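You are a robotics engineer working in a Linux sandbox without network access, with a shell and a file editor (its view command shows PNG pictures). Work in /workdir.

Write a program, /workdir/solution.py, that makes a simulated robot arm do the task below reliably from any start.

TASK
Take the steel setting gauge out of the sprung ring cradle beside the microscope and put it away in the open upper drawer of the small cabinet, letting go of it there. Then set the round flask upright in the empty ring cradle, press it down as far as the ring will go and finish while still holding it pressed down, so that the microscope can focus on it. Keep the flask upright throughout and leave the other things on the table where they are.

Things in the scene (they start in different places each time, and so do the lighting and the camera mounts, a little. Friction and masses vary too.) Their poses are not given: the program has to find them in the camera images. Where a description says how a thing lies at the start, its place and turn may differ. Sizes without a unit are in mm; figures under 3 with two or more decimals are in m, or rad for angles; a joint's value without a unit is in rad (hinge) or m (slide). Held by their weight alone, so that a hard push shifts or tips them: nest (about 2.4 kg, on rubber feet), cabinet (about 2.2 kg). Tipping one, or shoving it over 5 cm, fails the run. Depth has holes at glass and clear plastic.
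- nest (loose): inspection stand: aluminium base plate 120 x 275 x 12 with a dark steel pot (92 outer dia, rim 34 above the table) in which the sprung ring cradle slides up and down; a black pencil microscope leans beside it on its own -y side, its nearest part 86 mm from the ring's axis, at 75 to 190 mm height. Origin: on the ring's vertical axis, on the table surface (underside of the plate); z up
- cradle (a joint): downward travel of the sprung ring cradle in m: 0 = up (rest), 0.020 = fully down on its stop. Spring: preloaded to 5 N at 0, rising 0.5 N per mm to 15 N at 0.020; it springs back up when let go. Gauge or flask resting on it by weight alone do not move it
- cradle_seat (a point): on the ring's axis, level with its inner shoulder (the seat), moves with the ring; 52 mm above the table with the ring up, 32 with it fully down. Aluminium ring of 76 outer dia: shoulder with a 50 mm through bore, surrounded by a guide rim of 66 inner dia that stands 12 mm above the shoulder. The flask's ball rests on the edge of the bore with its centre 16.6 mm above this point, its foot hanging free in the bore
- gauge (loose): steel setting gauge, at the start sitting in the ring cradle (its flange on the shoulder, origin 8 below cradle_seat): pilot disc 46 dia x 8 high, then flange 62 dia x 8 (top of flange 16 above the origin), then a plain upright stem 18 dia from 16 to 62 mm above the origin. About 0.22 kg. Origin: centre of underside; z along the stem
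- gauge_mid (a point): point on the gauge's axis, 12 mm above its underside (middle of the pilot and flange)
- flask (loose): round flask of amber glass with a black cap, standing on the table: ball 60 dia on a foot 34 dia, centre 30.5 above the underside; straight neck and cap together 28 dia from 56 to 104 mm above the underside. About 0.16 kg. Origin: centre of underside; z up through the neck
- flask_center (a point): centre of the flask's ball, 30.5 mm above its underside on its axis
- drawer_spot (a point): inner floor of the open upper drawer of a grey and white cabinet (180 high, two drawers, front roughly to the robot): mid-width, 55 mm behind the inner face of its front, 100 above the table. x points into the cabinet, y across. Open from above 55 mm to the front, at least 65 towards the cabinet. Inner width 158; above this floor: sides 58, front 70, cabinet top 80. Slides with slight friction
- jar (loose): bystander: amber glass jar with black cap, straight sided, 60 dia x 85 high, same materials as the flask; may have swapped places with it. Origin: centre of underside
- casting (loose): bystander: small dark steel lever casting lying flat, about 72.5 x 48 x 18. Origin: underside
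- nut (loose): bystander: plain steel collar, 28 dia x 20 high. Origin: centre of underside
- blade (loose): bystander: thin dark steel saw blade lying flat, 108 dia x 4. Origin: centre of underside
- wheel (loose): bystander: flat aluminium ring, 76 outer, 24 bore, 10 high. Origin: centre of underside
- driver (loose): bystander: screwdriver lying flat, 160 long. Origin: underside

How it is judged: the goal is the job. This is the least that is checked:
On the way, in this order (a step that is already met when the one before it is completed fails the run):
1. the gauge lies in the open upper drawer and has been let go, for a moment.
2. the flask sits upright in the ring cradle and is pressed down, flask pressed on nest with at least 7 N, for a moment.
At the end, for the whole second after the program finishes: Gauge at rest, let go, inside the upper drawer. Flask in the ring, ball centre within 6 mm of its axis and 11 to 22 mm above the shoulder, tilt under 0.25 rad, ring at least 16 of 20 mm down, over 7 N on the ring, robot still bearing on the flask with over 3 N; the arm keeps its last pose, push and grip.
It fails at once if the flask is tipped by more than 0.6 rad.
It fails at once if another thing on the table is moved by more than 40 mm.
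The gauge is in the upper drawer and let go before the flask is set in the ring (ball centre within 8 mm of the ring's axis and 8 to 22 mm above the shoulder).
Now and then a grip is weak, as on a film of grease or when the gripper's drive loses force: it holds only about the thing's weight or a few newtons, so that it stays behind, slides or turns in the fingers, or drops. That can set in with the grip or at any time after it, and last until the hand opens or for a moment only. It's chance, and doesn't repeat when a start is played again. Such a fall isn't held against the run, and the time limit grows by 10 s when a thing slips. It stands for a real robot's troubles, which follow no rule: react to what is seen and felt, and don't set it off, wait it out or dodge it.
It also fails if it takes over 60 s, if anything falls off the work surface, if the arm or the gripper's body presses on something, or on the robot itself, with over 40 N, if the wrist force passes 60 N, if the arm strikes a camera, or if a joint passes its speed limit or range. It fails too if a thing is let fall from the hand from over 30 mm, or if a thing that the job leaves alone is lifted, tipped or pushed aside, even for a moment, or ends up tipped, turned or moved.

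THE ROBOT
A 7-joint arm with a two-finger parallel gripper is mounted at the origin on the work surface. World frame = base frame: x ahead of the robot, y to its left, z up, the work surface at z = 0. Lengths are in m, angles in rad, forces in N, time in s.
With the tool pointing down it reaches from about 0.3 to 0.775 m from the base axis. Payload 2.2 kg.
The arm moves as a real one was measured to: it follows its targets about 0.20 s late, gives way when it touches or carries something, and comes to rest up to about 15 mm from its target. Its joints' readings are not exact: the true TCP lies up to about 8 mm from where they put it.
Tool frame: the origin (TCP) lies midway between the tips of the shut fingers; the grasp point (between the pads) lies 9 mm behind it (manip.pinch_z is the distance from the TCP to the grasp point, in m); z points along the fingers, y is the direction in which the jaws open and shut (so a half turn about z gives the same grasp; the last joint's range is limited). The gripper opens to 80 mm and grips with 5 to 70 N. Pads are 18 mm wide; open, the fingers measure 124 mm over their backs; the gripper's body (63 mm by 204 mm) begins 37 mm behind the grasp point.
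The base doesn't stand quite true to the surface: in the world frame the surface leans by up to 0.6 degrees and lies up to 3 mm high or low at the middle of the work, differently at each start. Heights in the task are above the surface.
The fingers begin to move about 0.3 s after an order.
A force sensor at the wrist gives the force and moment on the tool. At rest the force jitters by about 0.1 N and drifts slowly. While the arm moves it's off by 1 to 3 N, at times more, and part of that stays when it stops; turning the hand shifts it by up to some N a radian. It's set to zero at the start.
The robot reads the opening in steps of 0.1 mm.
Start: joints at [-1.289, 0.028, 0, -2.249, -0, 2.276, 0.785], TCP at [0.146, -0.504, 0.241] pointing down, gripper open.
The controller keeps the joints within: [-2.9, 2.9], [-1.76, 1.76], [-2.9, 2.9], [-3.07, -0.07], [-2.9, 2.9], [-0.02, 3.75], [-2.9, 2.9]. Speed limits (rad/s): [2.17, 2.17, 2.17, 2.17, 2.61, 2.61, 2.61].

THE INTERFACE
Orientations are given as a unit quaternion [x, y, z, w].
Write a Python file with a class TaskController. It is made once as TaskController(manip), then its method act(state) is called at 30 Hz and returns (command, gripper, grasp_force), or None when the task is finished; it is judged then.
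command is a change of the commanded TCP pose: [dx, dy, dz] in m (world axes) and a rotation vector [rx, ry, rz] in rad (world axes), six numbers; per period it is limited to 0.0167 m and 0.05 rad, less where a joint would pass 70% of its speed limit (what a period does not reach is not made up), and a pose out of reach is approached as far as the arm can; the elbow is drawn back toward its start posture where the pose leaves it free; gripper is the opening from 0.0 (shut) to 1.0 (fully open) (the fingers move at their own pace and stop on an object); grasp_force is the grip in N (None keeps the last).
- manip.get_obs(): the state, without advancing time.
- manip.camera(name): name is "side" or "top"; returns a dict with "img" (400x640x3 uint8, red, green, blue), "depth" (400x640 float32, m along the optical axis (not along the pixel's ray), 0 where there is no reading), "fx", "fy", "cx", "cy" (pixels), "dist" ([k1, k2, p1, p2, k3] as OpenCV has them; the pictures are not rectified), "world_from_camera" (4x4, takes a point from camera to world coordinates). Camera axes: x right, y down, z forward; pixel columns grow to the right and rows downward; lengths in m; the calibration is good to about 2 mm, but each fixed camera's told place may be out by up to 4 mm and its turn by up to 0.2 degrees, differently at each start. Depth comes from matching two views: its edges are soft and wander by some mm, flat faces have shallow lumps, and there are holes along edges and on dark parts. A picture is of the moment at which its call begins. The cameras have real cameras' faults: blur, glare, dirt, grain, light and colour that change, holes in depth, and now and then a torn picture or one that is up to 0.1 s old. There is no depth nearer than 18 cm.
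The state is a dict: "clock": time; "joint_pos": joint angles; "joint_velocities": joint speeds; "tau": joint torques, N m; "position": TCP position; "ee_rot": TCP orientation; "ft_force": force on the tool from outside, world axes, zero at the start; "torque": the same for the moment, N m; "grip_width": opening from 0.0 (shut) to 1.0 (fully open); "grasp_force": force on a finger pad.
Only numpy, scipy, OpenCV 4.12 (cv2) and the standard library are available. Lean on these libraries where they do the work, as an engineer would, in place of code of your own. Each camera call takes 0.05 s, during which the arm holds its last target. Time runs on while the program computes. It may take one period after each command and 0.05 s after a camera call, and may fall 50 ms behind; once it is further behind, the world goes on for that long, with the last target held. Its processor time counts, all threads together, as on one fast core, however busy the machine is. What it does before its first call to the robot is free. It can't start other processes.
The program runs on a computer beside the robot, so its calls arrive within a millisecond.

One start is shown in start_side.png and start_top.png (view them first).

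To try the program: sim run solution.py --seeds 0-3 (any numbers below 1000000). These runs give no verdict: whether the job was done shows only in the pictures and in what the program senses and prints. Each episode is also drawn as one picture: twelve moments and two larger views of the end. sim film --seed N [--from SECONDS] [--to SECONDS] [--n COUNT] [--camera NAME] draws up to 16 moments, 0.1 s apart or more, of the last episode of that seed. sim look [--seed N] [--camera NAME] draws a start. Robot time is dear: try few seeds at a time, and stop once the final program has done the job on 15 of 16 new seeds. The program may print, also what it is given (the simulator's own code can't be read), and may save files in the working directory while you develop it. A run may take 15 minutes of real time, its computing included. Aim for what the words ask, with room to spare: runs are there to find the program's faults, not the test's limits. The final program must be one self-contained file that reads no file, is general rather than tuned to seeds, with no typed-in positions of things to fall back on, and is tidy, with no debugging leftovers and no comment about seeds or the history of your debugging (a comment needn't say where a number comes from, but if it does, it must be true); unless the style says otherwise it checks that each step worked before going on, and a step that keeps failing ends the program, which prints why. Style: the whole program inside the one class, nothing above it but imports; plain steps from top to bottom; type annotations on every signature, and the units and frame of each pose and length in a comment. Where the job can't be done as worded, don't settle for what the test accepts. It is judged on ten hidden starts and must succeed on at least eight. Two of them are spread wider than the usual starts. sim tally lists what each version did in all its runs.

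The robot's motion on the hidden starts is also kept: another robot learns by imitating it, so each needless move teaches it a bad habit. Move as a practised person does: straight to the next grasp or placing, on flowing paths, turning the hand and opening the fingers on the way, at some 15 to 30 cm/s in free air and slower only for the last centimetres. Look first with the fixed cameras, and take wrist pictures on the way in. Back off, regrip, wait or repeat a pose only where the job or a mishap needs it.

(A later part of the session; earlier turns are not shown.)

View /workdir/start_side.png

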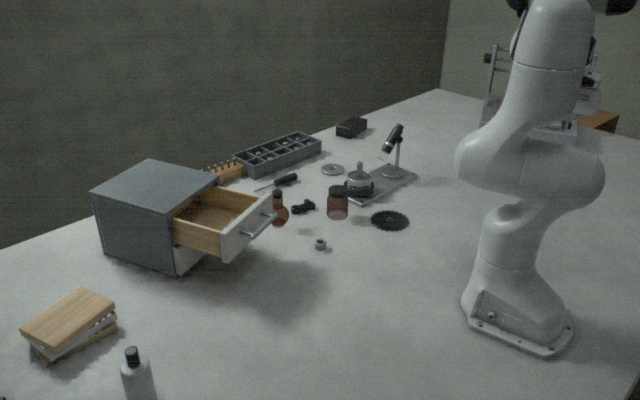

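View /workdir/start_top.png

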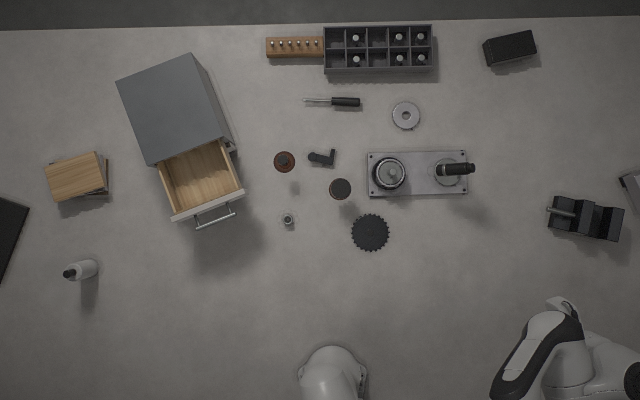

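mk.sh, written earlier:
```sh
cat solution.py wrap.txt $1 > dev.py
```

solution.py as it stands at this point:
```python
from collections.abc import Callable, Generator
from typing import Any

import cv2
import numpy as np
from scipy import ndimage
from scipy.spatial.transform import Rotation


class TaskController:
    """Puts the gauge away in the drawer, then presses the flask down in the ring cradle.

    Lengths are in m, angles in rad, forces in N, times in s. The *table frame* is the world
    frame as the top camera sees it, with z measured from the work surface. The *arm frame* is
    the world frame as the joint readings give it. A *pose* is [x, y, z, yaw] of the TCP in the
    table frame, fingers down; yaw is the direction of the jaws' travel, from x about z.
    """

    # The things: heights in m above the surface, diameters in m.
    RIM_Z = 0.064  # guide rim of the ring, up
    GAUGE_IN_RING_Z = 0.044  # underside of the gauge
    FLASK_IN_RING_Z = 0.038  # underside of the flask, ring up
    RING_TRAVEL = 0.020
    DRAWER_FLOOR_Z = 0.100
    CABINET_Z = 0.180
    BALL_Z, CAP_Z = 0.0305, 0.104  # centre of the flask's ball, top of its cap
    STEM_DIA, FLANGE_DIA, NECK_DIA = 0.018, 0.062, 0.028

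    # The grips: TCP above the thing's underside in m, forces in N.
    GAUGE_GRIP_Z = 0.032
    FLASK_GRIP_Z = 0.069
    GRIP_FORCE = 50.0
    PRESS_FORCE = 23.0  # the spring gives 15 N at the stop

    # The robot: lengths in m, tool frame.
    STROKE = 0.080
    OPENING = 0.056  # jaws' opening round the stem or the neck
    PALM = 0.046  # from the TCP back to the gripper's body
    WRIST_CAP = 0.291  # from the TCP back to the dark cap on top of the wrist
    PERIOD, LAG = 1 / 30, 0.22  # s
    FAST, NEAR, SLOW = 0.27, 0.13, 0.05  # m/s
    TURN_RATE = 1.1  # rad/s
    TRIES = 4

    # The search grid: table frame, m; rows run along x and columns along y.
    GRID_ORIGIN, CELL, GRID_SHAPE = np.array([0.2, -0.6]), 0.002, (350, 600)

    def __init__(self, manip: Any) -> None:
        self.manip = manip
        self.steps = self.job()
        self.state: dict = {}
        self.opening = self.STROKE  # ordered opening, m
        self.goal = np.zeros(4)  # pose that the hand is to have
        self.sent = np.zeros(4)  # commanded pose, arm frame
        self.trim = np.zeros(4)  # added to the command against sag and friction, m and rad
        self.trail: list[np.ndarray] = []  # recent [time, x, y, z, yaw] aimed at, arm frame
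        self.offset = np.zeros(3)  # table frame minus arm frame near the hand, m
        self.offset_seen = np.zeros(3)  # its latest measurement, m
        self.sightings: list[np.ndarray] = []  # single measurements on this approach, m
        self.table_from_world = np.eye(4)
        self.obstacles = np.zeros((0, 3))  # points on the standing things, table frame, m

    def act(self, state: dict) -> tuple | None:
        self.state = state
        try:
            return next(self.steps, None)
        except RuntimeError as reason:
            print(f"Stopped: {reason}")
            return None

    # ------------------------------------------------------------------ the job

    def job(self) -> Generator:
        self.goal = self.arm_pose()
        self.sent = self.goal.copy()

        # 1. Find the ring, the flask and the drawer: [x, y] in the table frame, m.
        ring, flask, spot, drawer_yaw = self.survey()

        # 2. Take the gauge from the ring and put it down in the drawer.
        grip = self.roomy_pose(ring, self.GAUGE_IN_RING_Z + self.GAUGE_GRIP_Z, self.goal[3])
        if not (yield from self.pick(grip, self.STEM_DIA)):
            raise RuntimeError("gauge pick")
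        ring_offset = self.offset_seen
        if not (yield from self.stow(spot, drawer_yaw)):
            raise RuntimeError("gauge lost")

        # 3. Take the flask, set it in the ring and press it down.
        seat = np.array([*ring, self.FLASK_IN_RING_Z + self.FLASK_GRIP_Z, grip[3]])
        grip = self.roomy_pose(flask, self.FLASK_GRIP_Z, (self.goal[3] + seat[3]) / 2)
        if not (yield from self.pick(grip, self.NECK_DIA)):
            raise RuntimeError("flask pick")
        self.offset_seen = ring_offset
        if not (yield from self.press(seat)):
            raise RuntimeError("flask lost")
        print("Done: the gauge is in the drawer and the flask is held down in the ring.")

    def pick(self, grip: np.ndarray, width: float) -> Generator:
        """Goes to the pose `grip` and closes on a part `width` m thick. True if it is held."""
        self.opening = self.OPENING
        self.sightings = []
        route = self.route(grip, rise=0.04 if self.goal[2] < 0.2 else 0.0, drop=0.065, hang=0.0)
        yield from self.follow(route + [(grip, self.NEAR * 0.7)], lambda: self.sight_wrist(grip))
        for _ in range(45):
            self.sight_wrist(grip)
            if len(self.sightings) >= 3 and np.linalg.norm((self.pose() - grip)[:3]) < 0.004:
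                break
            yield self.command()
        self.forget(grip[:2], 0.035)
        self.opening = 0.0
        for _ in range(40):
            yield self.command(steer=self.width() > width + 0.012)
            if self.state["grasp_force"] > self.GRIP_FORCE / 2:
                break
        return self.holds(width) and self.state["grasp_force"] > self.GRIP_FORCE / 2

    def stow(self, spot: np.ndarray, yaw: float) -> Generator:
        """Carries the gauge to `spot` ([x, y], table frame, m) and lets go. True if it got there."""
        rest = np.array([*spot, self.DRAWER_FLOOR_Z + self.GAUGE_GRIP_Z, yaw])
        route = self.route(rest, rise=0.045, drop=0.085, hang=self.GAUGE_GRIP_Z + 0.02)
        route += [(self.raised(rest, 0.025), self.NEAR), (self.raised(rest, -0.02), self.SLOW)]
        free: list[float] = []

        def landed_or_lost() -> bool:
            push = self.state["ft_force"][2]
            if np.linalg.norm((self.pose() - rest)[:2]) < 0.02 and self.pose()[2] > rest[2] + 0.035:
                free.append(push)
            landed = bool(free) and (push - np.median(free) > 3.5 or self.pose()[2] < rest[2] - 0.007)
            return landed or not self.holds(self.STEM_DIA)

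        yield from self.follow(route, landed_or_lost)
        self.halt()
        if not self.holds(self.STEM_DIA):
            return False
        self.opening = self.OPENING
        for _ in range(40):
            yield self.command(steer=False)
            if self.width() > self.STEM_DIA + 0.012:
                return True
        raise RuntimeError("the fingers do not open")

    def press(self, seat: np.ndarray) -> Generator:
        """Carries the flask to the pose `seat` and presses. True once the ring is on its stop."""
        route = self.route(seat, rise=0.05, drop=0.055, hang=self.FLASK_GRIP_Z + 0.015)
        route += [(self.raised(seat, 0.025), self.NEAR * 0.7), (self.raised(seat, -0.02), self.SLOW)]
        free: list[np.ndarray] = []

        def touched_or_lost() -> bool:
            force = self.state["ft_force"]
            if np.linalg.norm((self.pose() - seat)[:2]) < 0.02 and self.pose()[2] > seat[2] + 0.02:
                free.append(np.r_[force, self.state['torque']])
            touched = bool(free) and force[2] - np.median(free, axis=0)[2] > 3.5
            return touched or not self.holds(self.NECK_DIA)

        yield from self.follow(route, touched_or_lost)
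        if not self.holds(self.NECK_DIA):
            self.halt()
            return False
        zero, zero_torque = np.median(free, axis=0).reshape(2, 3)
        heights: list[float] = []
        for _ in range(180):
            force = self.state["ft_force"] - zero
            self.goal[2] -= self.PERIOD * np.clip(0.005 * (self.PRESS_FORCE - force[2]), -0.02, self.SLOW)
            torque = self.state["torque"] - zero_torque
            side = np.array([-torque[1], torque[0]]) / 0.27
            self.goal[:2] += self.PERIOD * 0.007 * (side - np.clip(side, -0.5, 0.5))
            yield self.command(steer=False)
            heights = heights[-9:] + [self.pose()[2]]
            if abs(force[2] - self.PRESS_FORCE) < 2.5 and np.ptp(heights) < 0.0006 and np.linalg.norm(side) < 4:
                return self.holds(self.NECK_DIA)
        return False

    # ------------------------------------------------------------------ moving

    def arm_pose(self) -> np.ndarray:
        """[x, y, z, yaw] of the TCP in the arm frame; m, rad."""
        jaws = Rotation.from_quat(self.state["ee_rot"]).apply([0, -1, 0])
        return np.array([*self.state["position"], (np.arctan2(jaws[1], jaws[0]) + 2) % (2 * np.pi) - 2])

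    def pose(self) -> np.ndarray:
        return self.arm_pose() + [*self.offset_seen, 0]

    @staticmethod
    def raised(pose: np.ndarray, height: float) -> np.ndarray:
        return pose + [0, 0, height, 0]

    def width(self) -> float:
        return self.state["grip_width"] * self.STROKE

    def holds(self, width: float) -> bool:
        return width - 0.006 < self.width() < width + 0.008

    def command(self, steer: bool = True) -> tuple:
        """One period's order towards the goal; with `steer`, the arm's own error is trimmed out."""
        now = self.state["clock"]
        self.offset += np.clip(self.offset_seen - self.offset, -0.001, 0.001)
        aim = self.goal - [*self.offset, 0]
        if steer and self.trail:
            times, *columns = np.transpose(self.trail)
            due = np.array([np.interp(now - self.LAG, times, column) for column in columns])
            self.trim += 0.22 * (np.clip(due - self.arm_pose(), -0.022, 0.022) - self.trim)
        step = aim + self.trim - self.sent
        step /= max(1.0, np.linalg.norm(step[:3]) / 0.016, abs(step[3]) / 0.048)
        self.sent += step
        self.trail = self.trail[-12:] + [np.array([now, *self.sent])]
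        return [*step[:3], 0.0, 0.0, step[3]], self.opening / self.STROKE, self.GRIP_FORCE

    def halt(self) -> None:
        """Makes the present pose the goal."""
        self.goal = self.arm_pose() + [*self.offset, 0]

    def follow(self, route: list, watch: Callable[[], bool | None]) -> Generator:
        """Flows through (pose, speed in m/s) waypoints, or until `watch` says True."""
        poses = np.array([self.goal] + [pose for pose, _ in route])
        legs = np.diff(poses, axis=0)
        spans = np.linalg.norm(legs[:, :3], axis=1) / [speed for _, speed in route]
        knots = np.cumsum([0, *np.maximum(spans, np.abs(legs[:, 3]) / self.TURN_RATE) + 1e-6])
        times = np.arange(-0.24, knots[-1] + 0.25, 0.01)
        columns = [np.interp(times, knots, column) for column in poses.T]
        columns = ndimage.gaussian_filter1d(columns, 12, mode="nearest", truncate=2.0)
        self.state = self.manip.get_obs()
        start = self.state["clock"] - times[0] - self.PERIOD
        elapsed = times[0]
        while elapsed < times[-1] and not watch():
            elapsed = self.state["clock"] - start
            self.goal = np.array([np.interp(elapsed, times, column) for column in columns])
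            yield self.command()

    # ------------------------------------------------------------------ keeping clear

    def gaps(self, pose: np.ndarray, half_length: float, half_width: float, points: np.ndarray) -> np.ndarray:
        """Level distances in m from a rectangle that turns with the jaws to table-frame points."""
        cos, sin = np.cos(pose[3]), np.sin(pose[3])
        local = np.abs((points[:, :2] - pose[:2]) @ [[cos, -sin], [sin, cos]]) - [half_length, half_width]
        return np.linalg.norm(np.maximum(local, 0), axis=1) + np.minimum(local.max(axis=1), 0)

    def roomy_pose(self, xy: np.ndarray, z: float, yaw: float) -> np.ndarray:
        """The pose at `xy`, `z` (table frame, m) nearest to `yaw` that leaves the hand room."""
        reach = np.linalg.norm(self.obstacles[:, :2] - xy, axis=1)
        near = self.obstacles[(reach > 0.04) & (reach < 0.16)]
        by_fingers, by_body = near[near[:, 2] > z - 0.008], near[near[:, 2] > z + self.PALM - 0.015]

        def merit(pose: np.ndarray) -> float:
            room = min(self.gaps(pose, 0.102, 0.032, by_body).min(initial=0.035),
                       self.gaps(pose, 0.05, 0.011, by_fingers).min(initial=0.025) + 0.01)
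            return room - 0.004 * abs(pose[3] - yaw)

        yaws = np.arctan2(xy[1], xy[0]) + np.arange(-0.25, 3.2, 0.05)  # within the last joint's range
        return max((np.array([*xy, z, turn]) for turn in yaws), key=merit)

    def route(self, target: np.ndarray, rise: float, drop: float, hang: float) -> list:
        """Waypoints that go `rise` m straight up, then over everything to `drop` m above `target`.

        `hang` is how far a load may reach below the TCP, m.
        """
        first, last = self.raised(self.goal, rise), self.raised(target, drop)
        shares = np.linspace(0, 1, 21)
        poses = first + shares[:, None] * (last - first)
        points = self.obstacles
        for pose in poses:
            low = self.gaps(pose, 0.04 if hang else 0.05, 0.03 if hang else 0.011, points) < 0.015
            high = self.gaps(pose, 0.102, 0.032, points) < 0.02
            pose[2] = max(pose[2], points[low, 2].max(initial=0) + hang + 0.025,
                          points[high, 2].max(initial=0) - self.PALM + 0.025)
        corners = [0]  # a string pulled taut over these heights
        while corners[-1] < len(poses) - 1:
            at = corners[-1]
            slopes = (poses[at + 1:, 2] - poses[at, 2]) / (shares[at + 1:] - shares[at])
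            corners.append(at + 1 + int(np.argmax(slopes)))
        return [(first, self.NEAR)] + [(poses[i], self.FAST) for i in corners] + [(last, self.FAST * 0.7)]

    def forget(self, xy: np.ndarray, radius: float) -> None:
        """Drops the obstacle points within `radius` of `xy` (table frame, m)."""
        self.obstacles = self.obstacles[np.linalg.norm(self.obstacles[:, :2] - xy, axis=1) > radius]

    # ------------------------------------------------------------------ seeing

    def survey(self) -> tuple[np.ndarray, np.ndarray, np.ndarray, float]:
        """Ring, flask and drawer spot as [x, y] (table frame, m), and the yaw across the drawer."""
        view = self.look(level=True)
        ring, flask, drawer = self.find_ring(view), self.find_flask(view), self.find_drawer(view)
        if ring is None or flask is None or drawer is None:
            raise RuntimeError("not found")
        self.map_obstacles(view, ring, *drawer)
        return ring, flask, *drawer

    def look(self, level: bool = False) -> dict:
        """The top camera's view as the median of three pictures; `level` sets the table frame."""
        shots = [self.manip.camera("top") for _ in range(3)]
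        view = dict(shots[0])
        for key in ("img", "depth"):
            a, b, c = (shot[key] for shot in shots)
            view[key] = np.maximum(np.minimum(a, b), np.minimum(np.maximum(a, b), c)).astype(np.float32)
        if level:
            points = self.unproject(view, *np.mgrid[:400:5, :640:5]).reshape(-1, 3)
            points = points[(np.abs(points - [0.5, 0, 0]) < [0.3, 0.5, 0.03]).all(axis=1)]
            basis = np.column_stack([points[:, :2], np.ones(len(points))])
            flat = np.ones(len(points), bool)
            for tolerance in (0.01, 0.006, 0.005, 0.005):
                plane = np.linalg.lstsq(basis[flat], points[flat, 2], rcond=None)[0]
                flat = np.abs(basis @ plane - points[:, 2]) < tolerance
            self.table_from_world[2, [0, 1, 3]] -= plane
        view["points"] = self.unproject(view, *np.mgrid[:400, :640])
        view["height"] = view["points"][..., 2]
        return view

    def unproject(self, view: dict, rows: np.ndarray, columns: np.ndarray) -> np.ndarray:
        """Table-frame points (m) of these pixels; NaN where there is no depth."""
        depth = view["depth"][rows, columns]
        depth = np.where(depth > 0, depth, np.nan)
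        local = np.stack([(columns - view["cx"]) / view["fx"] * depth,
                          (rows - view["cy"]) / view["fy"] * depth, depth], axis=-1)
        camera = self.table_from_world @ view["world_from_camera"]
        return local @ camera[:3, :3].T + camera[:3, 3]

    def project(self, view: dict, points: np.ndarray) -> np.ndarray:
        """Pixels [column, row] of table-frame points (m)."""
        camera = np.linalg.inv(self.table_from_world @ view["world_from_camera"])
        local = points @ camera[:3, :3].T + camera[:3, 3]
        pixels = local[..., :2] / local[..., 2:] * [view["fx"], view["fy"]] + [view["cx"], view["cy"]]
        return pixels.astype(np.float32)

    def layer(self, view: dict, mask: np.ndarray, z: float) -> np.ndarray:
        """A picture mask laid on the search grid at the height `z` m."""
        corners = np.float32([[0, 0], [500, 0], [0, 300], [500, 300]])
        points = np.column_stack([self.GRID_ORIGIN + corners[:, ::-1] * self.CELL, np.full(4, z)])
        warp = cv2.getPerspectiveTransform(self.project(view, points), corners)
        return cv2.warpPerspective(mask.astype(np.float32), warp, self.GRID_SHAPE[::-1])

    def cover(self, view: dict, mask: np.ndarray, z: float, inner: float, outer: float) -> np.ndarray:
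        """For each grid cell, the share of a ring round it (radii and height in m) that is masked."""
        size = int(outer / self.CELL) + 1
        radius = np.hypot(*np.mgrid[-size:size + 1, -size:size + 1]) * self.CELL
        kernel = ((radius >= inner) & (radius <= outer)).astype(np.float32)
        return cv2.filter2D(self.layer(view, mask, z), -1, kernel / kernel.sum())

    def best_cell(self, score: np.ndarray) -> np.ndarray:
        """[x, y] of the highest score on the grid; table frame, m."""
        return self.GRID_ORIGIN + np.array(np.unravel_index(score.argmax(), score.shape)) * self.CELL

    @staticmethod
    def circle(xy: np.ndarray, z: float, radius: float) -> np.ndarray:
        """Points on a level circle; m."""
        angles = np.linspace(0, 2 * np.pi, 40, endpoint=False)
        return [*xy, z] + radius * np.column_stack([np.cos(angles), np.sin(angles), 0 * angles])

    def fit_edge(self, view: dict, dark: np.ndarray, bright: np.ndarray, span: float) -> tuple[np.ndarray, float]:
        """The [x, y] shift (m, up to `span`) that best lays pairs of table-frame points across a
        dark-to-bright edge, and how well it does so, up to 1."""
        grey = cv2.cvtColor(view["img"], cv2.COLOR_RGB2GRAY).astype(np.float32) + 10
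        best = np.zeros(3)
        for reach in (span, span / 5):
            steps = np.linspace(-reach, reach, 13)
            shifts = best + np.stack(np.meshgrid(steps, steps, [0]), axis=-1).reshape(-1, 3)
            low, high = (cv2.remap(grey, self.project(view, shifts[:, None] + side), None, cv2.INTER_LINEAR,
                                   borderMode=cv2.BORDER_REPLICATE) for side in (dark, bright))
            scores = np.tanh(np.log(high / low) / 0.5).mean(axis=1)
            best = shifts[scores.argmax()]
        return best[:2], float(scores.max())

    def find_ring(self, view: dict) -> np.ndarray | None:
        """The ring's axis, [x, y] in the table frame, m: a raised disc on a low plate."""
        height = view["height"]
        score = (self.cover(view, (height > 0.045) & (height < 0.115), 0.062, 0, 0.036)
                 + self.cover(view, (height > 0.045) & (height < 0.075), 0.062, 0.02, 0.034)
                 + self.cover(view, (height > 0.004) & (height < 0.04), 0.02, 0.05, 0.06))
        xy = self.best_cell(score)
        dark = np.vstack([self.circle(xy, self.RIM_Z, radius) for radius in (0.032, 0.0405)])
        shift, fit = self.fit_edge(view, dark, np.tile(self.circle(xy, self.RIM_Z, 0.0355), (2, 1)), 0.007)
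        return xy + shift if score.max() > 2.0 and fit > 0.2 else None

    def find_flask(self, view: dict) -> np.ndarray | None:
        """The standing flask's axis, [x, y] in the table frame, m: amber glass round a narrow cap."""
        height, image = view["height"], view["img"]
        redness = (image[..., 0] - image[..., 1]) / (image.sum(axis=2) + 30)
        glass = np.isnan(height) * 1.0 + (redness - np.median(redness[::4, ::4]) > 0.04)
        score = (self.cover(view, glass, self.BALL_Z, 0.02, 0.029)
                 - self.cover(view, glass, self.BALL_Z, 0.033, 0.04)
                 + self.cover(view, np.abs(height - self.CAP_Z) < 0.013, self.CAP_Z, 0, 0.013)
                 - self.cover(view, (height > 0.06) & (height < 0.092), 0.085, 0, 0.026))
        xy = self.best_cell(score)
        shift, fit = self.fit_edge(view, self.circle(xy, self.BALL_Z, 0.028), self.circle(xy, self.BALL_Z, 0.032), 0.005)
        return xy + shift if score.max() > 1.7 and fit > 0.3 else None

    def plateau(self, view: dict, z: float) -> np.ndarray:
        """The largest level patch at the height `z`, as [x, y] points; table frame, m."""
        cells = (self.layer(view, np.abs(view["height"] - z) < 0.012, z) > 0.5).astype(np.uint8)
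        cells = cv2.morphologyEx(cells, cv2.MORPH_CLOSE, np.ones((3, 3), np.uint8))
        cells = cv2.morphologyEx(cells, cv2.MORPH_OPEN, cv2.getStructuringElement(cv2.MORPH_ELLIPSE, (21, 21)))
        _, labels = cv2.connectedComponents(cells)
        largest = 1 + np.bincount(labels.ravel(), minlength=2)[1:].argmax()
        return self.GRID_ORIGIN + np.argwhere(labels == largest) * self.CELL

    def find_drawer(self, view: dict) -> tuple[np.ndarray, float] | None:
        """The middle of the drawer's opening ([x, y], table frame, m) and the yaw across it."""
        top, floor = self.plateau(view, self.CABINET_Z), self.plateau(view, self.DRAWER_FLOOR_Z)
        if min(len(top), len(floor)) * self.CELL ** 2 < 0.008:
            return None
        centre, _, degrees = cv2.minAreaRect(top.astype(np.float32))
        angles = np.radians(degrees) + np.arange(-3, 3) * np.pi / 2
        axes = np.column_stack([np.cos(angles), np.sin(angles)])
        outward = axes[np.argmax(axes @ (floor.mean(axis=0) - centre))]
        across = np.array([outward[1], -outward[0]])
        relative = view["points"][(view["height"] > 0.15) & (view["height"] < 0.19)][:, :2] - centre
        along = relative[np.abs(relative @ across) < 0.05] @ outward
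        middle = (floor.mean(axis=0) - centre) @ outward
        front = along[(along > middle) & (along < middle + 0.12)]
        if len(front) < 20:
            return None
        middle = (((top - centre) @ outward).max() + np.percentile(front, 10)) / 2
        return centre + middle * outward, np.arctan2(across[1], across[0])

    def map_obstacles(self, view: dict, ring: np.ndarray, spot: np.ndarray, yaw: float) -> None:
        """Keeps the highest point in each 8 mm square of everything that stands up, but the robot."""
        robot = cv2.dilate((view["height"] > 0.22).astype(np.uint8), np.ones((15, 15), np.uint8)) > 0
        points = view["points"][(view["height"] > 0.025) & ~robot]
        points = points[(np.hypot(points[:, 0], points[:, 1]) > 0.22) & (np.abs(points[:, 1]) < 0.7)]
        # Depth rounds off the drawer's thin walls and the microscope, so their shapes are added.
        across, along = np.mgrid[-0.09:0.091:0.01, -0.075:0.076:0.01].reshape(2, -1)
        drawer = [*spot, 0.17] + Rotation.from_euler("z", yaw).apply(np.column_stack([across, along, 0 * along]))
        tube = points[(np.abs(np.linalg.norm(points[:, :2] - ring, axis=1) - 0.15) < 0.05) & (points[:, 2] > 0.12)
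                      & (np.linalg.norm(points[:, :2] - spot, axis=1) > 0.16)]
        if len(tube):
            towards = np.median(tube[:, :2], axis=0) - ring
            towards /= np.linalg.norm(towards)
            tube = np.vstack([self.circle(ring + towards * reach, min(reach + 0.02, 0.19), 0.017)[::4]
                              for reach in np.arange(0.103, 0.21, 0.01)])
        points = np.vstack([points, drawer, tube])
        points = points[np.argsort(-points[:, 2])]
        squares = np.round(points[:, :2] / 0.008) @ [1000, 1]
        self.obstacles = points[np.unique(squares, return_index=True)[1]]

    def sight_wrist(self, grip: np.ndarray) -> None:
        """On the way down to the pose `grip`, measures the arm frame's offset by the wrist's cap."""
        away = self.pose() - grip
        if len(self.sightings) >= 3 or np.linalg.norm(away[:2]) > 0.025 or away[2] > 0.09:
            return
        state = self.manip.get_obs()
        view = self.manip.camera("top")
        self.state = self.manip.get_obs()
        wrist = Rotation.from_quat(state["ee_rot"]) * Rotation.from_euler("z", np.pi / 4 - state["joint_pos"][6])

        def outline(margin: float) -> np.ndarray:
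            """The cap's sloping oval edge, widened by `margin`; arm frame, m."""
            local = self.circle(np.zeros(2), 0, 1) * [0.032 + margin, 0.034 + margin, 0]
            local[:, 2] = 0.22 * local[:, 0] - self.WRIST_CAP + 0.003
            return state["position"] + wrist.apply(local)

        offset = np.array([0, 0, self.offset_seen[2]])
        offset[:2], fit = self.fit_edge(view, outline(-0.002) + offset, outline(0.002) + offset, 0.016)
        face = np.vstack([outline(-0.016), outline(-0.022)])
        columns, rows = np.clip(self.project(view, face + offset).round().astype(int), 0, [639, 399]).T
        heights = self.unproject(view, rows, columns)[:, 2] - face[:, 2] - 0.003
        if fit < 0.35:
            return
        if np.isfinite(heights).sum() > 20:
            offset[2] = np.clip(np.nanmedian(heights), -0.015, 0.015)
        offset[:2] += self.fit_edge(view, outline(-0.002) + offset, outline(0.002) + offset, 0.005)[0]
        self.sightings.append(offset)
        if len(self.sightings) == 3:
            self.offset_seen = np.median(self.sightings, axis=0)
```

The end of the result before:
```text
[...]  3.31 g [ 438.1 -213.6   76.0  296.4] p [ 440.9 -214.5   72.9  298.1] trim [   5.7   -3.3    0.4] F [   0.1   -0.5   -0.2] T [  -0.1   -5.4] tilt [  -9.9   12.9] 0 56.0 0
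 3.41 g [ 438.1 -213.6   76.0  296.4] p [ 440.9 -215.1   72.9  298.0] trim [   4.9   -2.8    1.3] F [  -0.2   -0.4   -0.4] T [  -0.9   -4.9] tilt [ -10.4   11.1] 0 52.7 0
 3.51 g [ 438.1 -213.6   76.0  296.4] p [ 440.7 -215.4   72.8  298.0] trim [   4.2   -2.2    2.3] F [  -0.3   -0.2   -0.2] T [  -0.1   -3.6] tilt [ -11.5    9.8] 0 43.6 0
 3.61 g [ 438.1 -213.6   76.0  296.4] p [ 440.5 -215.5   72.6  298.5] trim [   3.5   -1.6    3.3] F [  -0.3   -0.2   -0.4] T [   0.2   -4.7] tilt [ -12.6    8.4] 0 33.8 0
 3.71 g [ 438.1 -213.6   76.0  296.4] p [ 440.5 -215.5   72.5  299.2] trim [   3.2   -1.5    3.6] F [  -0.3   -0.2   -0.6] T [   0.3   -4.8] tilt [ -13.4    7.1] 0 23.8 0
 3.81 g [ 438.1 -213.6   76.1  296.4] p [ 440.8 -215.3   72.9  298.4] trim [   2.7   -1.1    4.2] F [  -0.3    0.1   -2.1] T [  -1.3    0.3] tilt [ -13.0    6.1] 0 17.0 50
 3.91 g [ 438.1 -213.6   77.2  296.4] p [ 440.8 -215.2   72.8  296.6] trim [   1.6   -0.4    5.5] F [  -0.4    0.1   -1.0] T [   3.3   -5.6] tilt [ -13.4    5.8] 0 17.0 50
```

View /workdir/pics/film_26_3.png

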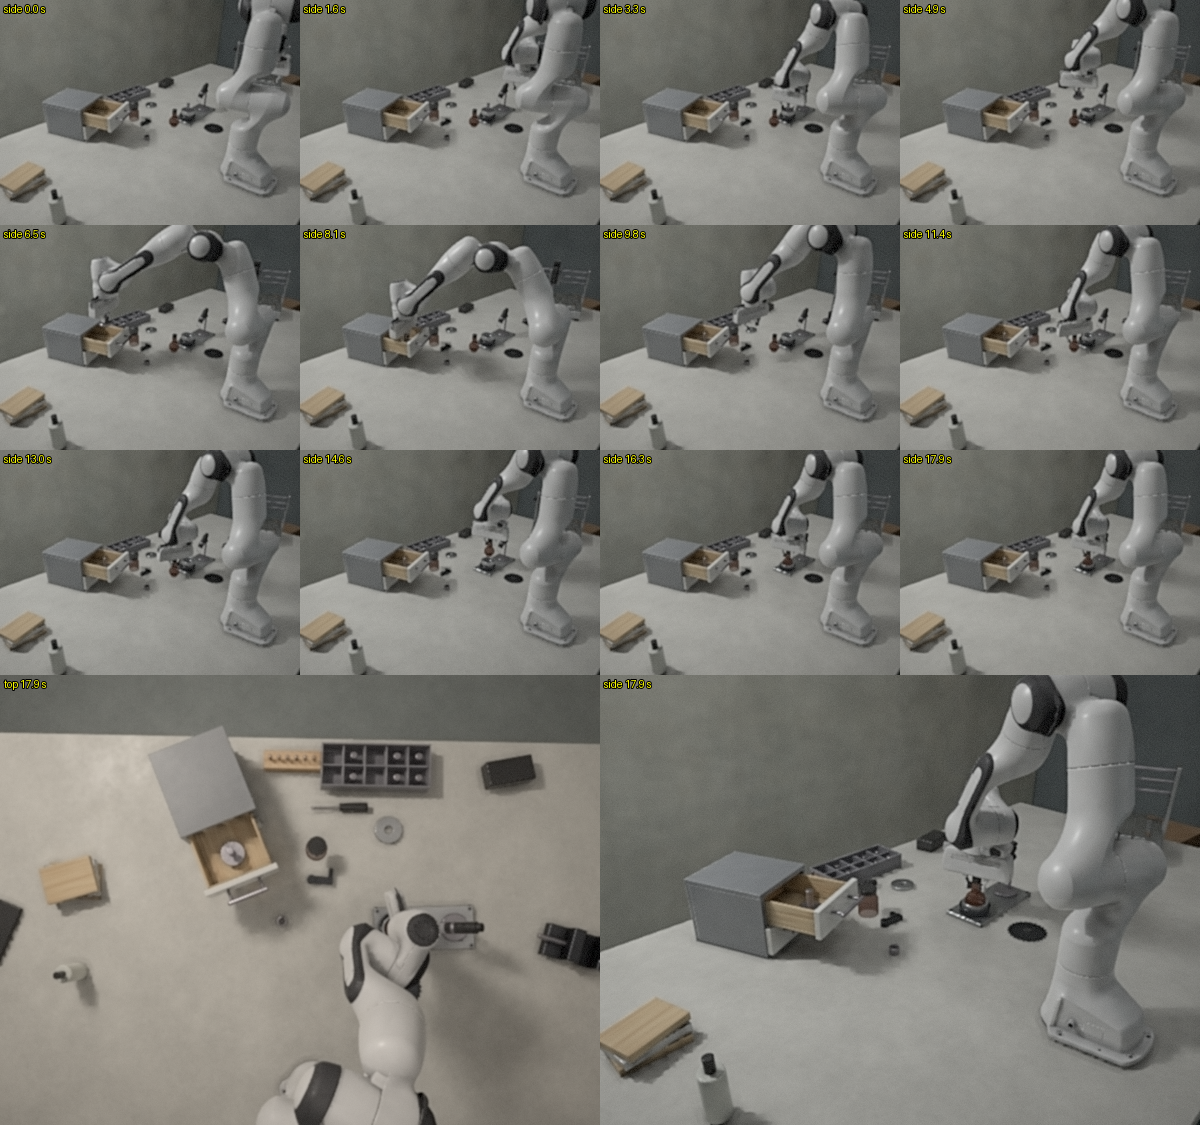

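```bash
cd /workdir; python3 - <<'E'
s=open('solution.py').read()
def rep(a,b):
    global s
    assert a in s,a
    s=s.replace(a,b)
a=s.index("    def job(self)"); b=s.index("    # ------------------------------------------------------------------ moving")
s=s[:a]+'''    def job(self) -> Generator:
        self.goal = self.arm_pose()
        self.sent = self.goal.copy()

        # 1. Find the things: ring, flask and drawer spot are [x, y] in the table frame, m.
        ring, flask, spot, drawer_yaw = self.survey()
        grip = self.roomy_pose([*ring, self.GAUGE_IN_RING_Z + self.GAUGE_GRIP_Z], self.goal[3])
        stowed = np.array([*spot, self.DRAWER_FLOOR_Z + self.GAUGE_GRIP_Z, drawer_yaw])
        seat = np.array([*ring, self.FLASK_IN_RING_Z + self.FLASK_GRIP_Z, grip[3]])

        # 2. Take the gauge out of the ring and let go of it on the drawer's floor.
        width = self.STEM_DIA
        for attempt in range(self.TRIES):
            gripped = yield from self.pick(grip, width)
            if attempt == 0:
                ring_offset = self.offset_seen
            if gripped and (yield from self.carry(stowed, width, self.GAUGE_GRIP_Z)):
                yield from self.release(width)
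                break
            print("The gauge is not held firmly; trying again.")
            if gripped and (yield from self.put_back(grip, width)):
                continue
            view = yield from self.look_again()
            found = self.find_gauge(view)
            if found is None:
                raise RuntimeError("the gauge is out of sight")
        else:
            raise RuntimeError("the gauge could not be carried to the drawer")

        # 3. Take the flask, set it in the ring and press the ring down to its stop.
        grip = self.roomy_pose([*flask, self.FLASK_GRIP_Z], (self.goal[3] + seat[3]) / 2)
        for _ in range(self.TRIES):
            gripped = yield from self.pick(grip, self.NECK_DIA)
            self.offset_seen = ring_offset
            if gripped and (yield from self.carry(seat, self.NECK_DIA, self.FLASK_GRIP_Z)):
                if (yield from self.press(seat)):
                    print("Done: the gauge is in the drawer and the flask is held down in the ring.")
                    return
            print("The flask is not held firmly; trying again.")
            if gripped and (yield from self.put_back(grip, self.NECK_DIA)):
                continue
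            view = yield from self.look_again()
            raise RuntimeError("the flask is out of sight")
        raise RuntimeError("the flask could not be pressed down in the ring")

    def find_gauge(self, view):
        return None

    def pick(self, grip: np.ndarray, width: float) -> Generator:
        """Goes to the pose `grip` and closes on a part `width` m thick. True if it is there."""
        self.opening = min(width + 0.036, self.STROKE)
        self.sightings = []
        route = [] if self.level_distance(grip) < 0.012 else self.route(grip, 0.065, 0.0)
        yield from self.follow(route + [(grip, self.NEAR)], lambda: self.sight_wrist(grip))
        for _ in range(60):
            self.sight_wrist(grip)
            if self.sighted() and self.level_distance(grip) < 0.0045 and abs(self.pose()[2] - grip[2]) < 0.006:
                break
            yield self.command()
        self.forget(grip[:2], 0.035)
        self.opening = 0.0
        for _ in range(40):
            yield self.command(steer=self.width() > width + 0.012)
            if self.firm():
                break
        return self.holds(width)

    def carry(self, rest: np.ndarray, width: float, hang: float) -> Generator:
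        """Carries the held thing, which reaches `hang` m below the TCP, towards the pose `rest`
        until it is felt to land. False if it is lost, or if the grip weakens while it is lifted."""
        start = self.pose()
        route = self.route(rest, 0.06, hang + 0.015)
        route += [(self.raised(rest, 0.025), self.NEAR), (self.raised(rest, -0.025), self.SLOW)]
        wrenches: list[np.ndarray] = []

        def slipped() -> bool:
            return not self.holds(width) or (not self.firm() and self.level_distance(start) < 0.008)

        def landed() -> bool:
            if self.level_distance(rest) > 0.025:
                return False
            wrenches.append(np.concatenate([self.state["ft_force"], self.state["torque"]]))
            self.free_wrench = np.median(wrenches[:15], axis=0)
            push = min(wrench[2] for wrench in wrenches[-2:]) - self.free_wrench[2]
            above = self.pose()[2] - rest[2]
            return push > (3.5 if above < 0.025 else 8.0) or above < -0.01

        yield from self.follow(route, lambda: slipped() or landed())
        if slipped():
            self.halt()
            return False
        if self.level_distance(rest) > 0.025 or self.pose()[2] > rest[2] + 0.04:
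            raise RuntimeError("the way down is blocked")
        return True

    def release(self, width: float) -> Generator:
        """Stops and opens the fingers from a part `width` m thick."""
        self.halt()
        self.opening = min(width + 0.036, self.STROKE)
        for _ in range(60):
            yield self.command(steer=False)
            if self.width() > width + 0.012:
                return
        raise RuntimeError("the fingers do not open")

    def put_back(self, grip: np.ndarray, width: float) -> Generator:
        """After a slip straight above the pose `grip`, leaves the thing there with the fingers open.
        False if the hand is somewhere else."""
        if self.level_distance(grip) > 0.01:
            return False
        if self.holds(width):
            free = self.state["ft_force"][2]
            yield from self.follow([(grip, self.SLOW)],
                                   lambda: self.state["ft_force"][2] > free + 6 or not self.holds(width))
        yield from self.release(width)
        return True

    def look_again(self) -> Generator:
        """Draws the hand back out of the top camera's way and returns its view."""
        self.opening = self.STROKE
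        bearing = np.arctan2(self.goal[1], self.goal[0]) - 0.5
        aside = np.array([0.33 * np.cos(bearing), 0.33 * np.sin(bearing), 0.24, self.goal[3] - 0.5])
        yield from self.follow(self.route(aside, 0.0, 0.0), lambda: False)
        for _ in range(6):
            yield self.command()
        return self.look()

    def press(self, seat: np.ndarray) -> Generator:
        """Presses the flask down from the pose `seat`. True once the ring rests on its stop."""
        heights: list[float] = []
        for _ in range(180):
            force, torque = np.split(np.concatenate([self.state["ft_force"], self.state["torque"]]) - self.free_wrench, 2)
            side = np.array([-torque[1], torque[0]]) / self.SENSOR_TO_BALL
            self.goal[:2] += self.PERIOD * 0.007 * (side - np.clip(side, -0.5, 0.5))
            self.goal[2] -= self.PERIOD * np.clip(0.005 * (self.PRESS_FORCE - force[2]), -0.02, self.SLOW)
            yield self.command(steer=False)
            heights = heights[-9:] + [self.pose()[2]]
            if abs(force[2] - self.PRESS_FORCE) < 2.5 and np.ptp(heights) < 0.0006 and np.linalg.norm(side) < 3:
                return self.holds(self.NECK_DIA)
        return False

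'''+s[b:]
rep("""    def command(self, steer""","""    def firm(self) -> bool:
        return self.state["grasp_force"] > 0.45 * self.GRIP_FORCE

    def level_distance(self, pose: np.ndarray) -> float:
        return float(np.linalg.norm((self.pose() - pose)[:2]))

    def command(self, steer""")
rep("def roomy_pose(self, xy: np.ndarray, z: float, yaw: float) -> np.ndarray:","def roomy_pose(self, point: list, yaw: float) -> np.ndarray:")
rep("        reach = np.linalg.norm(self.obstacles[:, :2] - xy, axis=1)","        xy, z = point[:2], point[2]\n        reach = np.linalg.norm(self.obstacles[:, :2] - xy, axis=1)")
rep("def route(self, target: np.ndarray, rise: float, drop: float, hang: float)","def route(self, target: np.ndarray, drop: float, hang: float)")
rep("        first, last = self.raised(self.goal, rise)","        rise = np.clip(0.22 - self.goal[2], 0, 0.065 if hang else 0.045)\n        first, last = self.raised(self.goal, rise)")
rep("GAUGE_GRIP_Z = 0.032","GAUGE_GRIP_Z = 0.034")
rep("    PERIOD, LAG","    SENSOR_TO_BALL = 0.27  # from the force sensor to the held flask's ball\n    PERIOD, LAG")
rep("        self.table_from_world = np.eye(4)","        self.free_wrench = np.zeros(6)\n        self.table_from_world = np.eye(4)")
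rep("if len(self.sightings) >= 3 or np.linalg.norm(away[:2]) > 0.025 or away[2] > 0.09:","if self.sighted() or np.linalg.norm(away[:2]) > 0.018 or away[2] > 0.09:")
rep("""        if len(self.sightings) == 3:
            self.offset_seen = np.median(self.sightings, axis=0)
""","""        if self.sighted():
            self.offset_seen = np.median(self.sightings, axis=0)

    def sighted(self) -> bool:
        \"\"\"Whether three sightings agree, which rules out stale and torn pictures, or there are plenty.\"\"\"
        if len(self.sightings) < 3:
            return False
        errors = np.abs(self.sightings - np.median(self.sightings, axis=0))
        return len(self.sightings) >= 7 or (errors < [0.0015, 0.0015, 0.003]).all(axis=1).sum() >= 3
""")
rep("            return state[\"position\"] + wrist.apply(local)","            return state[\"position\"] + wrist.apply(local + [0.003, 0, 0])")
open('solution.py','w').write(s)
w=open('wrap.txt').read()
w=w.replace("def stow(s,*a,**k):\n        r=yield from super().stow(*a,**k); s.note('stow',r,s.pose()*1e3); return r","def carry(s,rest,*a,**k):\n        r=yield from super().carry(rest,*a,**k); s.note('carry',r,(s.pose()-rest)*1e3); return r")
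w=w.replace("        r=s.hook(st,r)\n","""        low=s.was and s.opening==0 and st['grasp_force']<30
        if low and not s.low: s.note('WEAK',s.pose()*1e3)
        s.low=low; s.was=s.opening==0 and (s.was or st['grasp_force']>35)
        r=s.hook(st,r)
""")
open('wrap.txt','w').write(w)
E
cat > drop.txt <<'E'
    dropped=None
    def hook(s,st,r):
        if r is None: return r
        if s.dropped is None and s.holds(.018) and s.goal[1]>-0.06: s.dropped=st['clock']
        if s.dropped is not None and st['clock']<s.dropped+.8: return r[0],1.0,r[2]
        return r
E
sh mk.sh drop.txt; sim run dev.py --seeds 4-5
```

```text
seed 4: ran (9.12 s, 0.07 s of it while the program computed)
  peaks (forces smoothed over 0.04 s; joint_speed as a share of its limit): {'wrist_N': 4.75, 'joint_speed': 0.35}
  printed:
    3.80 pick True [ 533.1 -221.8   78.   305.8] err [ 3.8 -3.1 -3.1  1.9] w 17.0 gf 50 sight [-6.6 -0.9 -1.6] [-6.4 -1.  -1.9] [-6.4 -0.9 -1.4]
    5.47 WEAK [541.5 -25.7 188.7 866.8]
    5.57 carry False [  -23.8  -356.     62.  -1034.9]
    The gauge is not held firmly; trying again.
    Stopped: the gauge is out of sight
    7.57 END pose [ 283.7 -154.3  242.1  426.6] F [ 0.5 -0.2 -0.2] w 80.0 gf 0
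    /workdir/logs/2165572921.pk
seed 5: ran (8.85 s, 0.07 s of it while the program computed)
  peaks (forces smoothed over 0.04 s; joint_speed as a share of its limit): {'wrist_N': 4.2, 'joint_speed': 0.36}
  printed:
    3.90 pick True [ 518.7 -145.3   78.   276.9] err [ 5.4 -2.8 -2.7 -0.8] w 17.0 gf 50 sight [-4.4  1.   1.9] [-4.6  1.   1.9] [-4.3  0.9  1.6]
    5.30 WEAK [529.5 -21.4 191.2 740.2]
    5.40 carry False [  -37.   -260.3    67.4 -1070. ]
    The gauge is not held firmly; trying again.
    Stopped: the gauge is out of sight
    7.30 END pose [ 284.8 -152.3  242.   324.8] F [-0.1 -0.3  0.1] w 80.0 gf 0
    /workdir/logs/2165665289.pk
seed 4 drawn, picture: /workdir/pics/film_28_4.png
seed 5 drawn, picture: /workdir/pics/film_28_5.png
2 run
```

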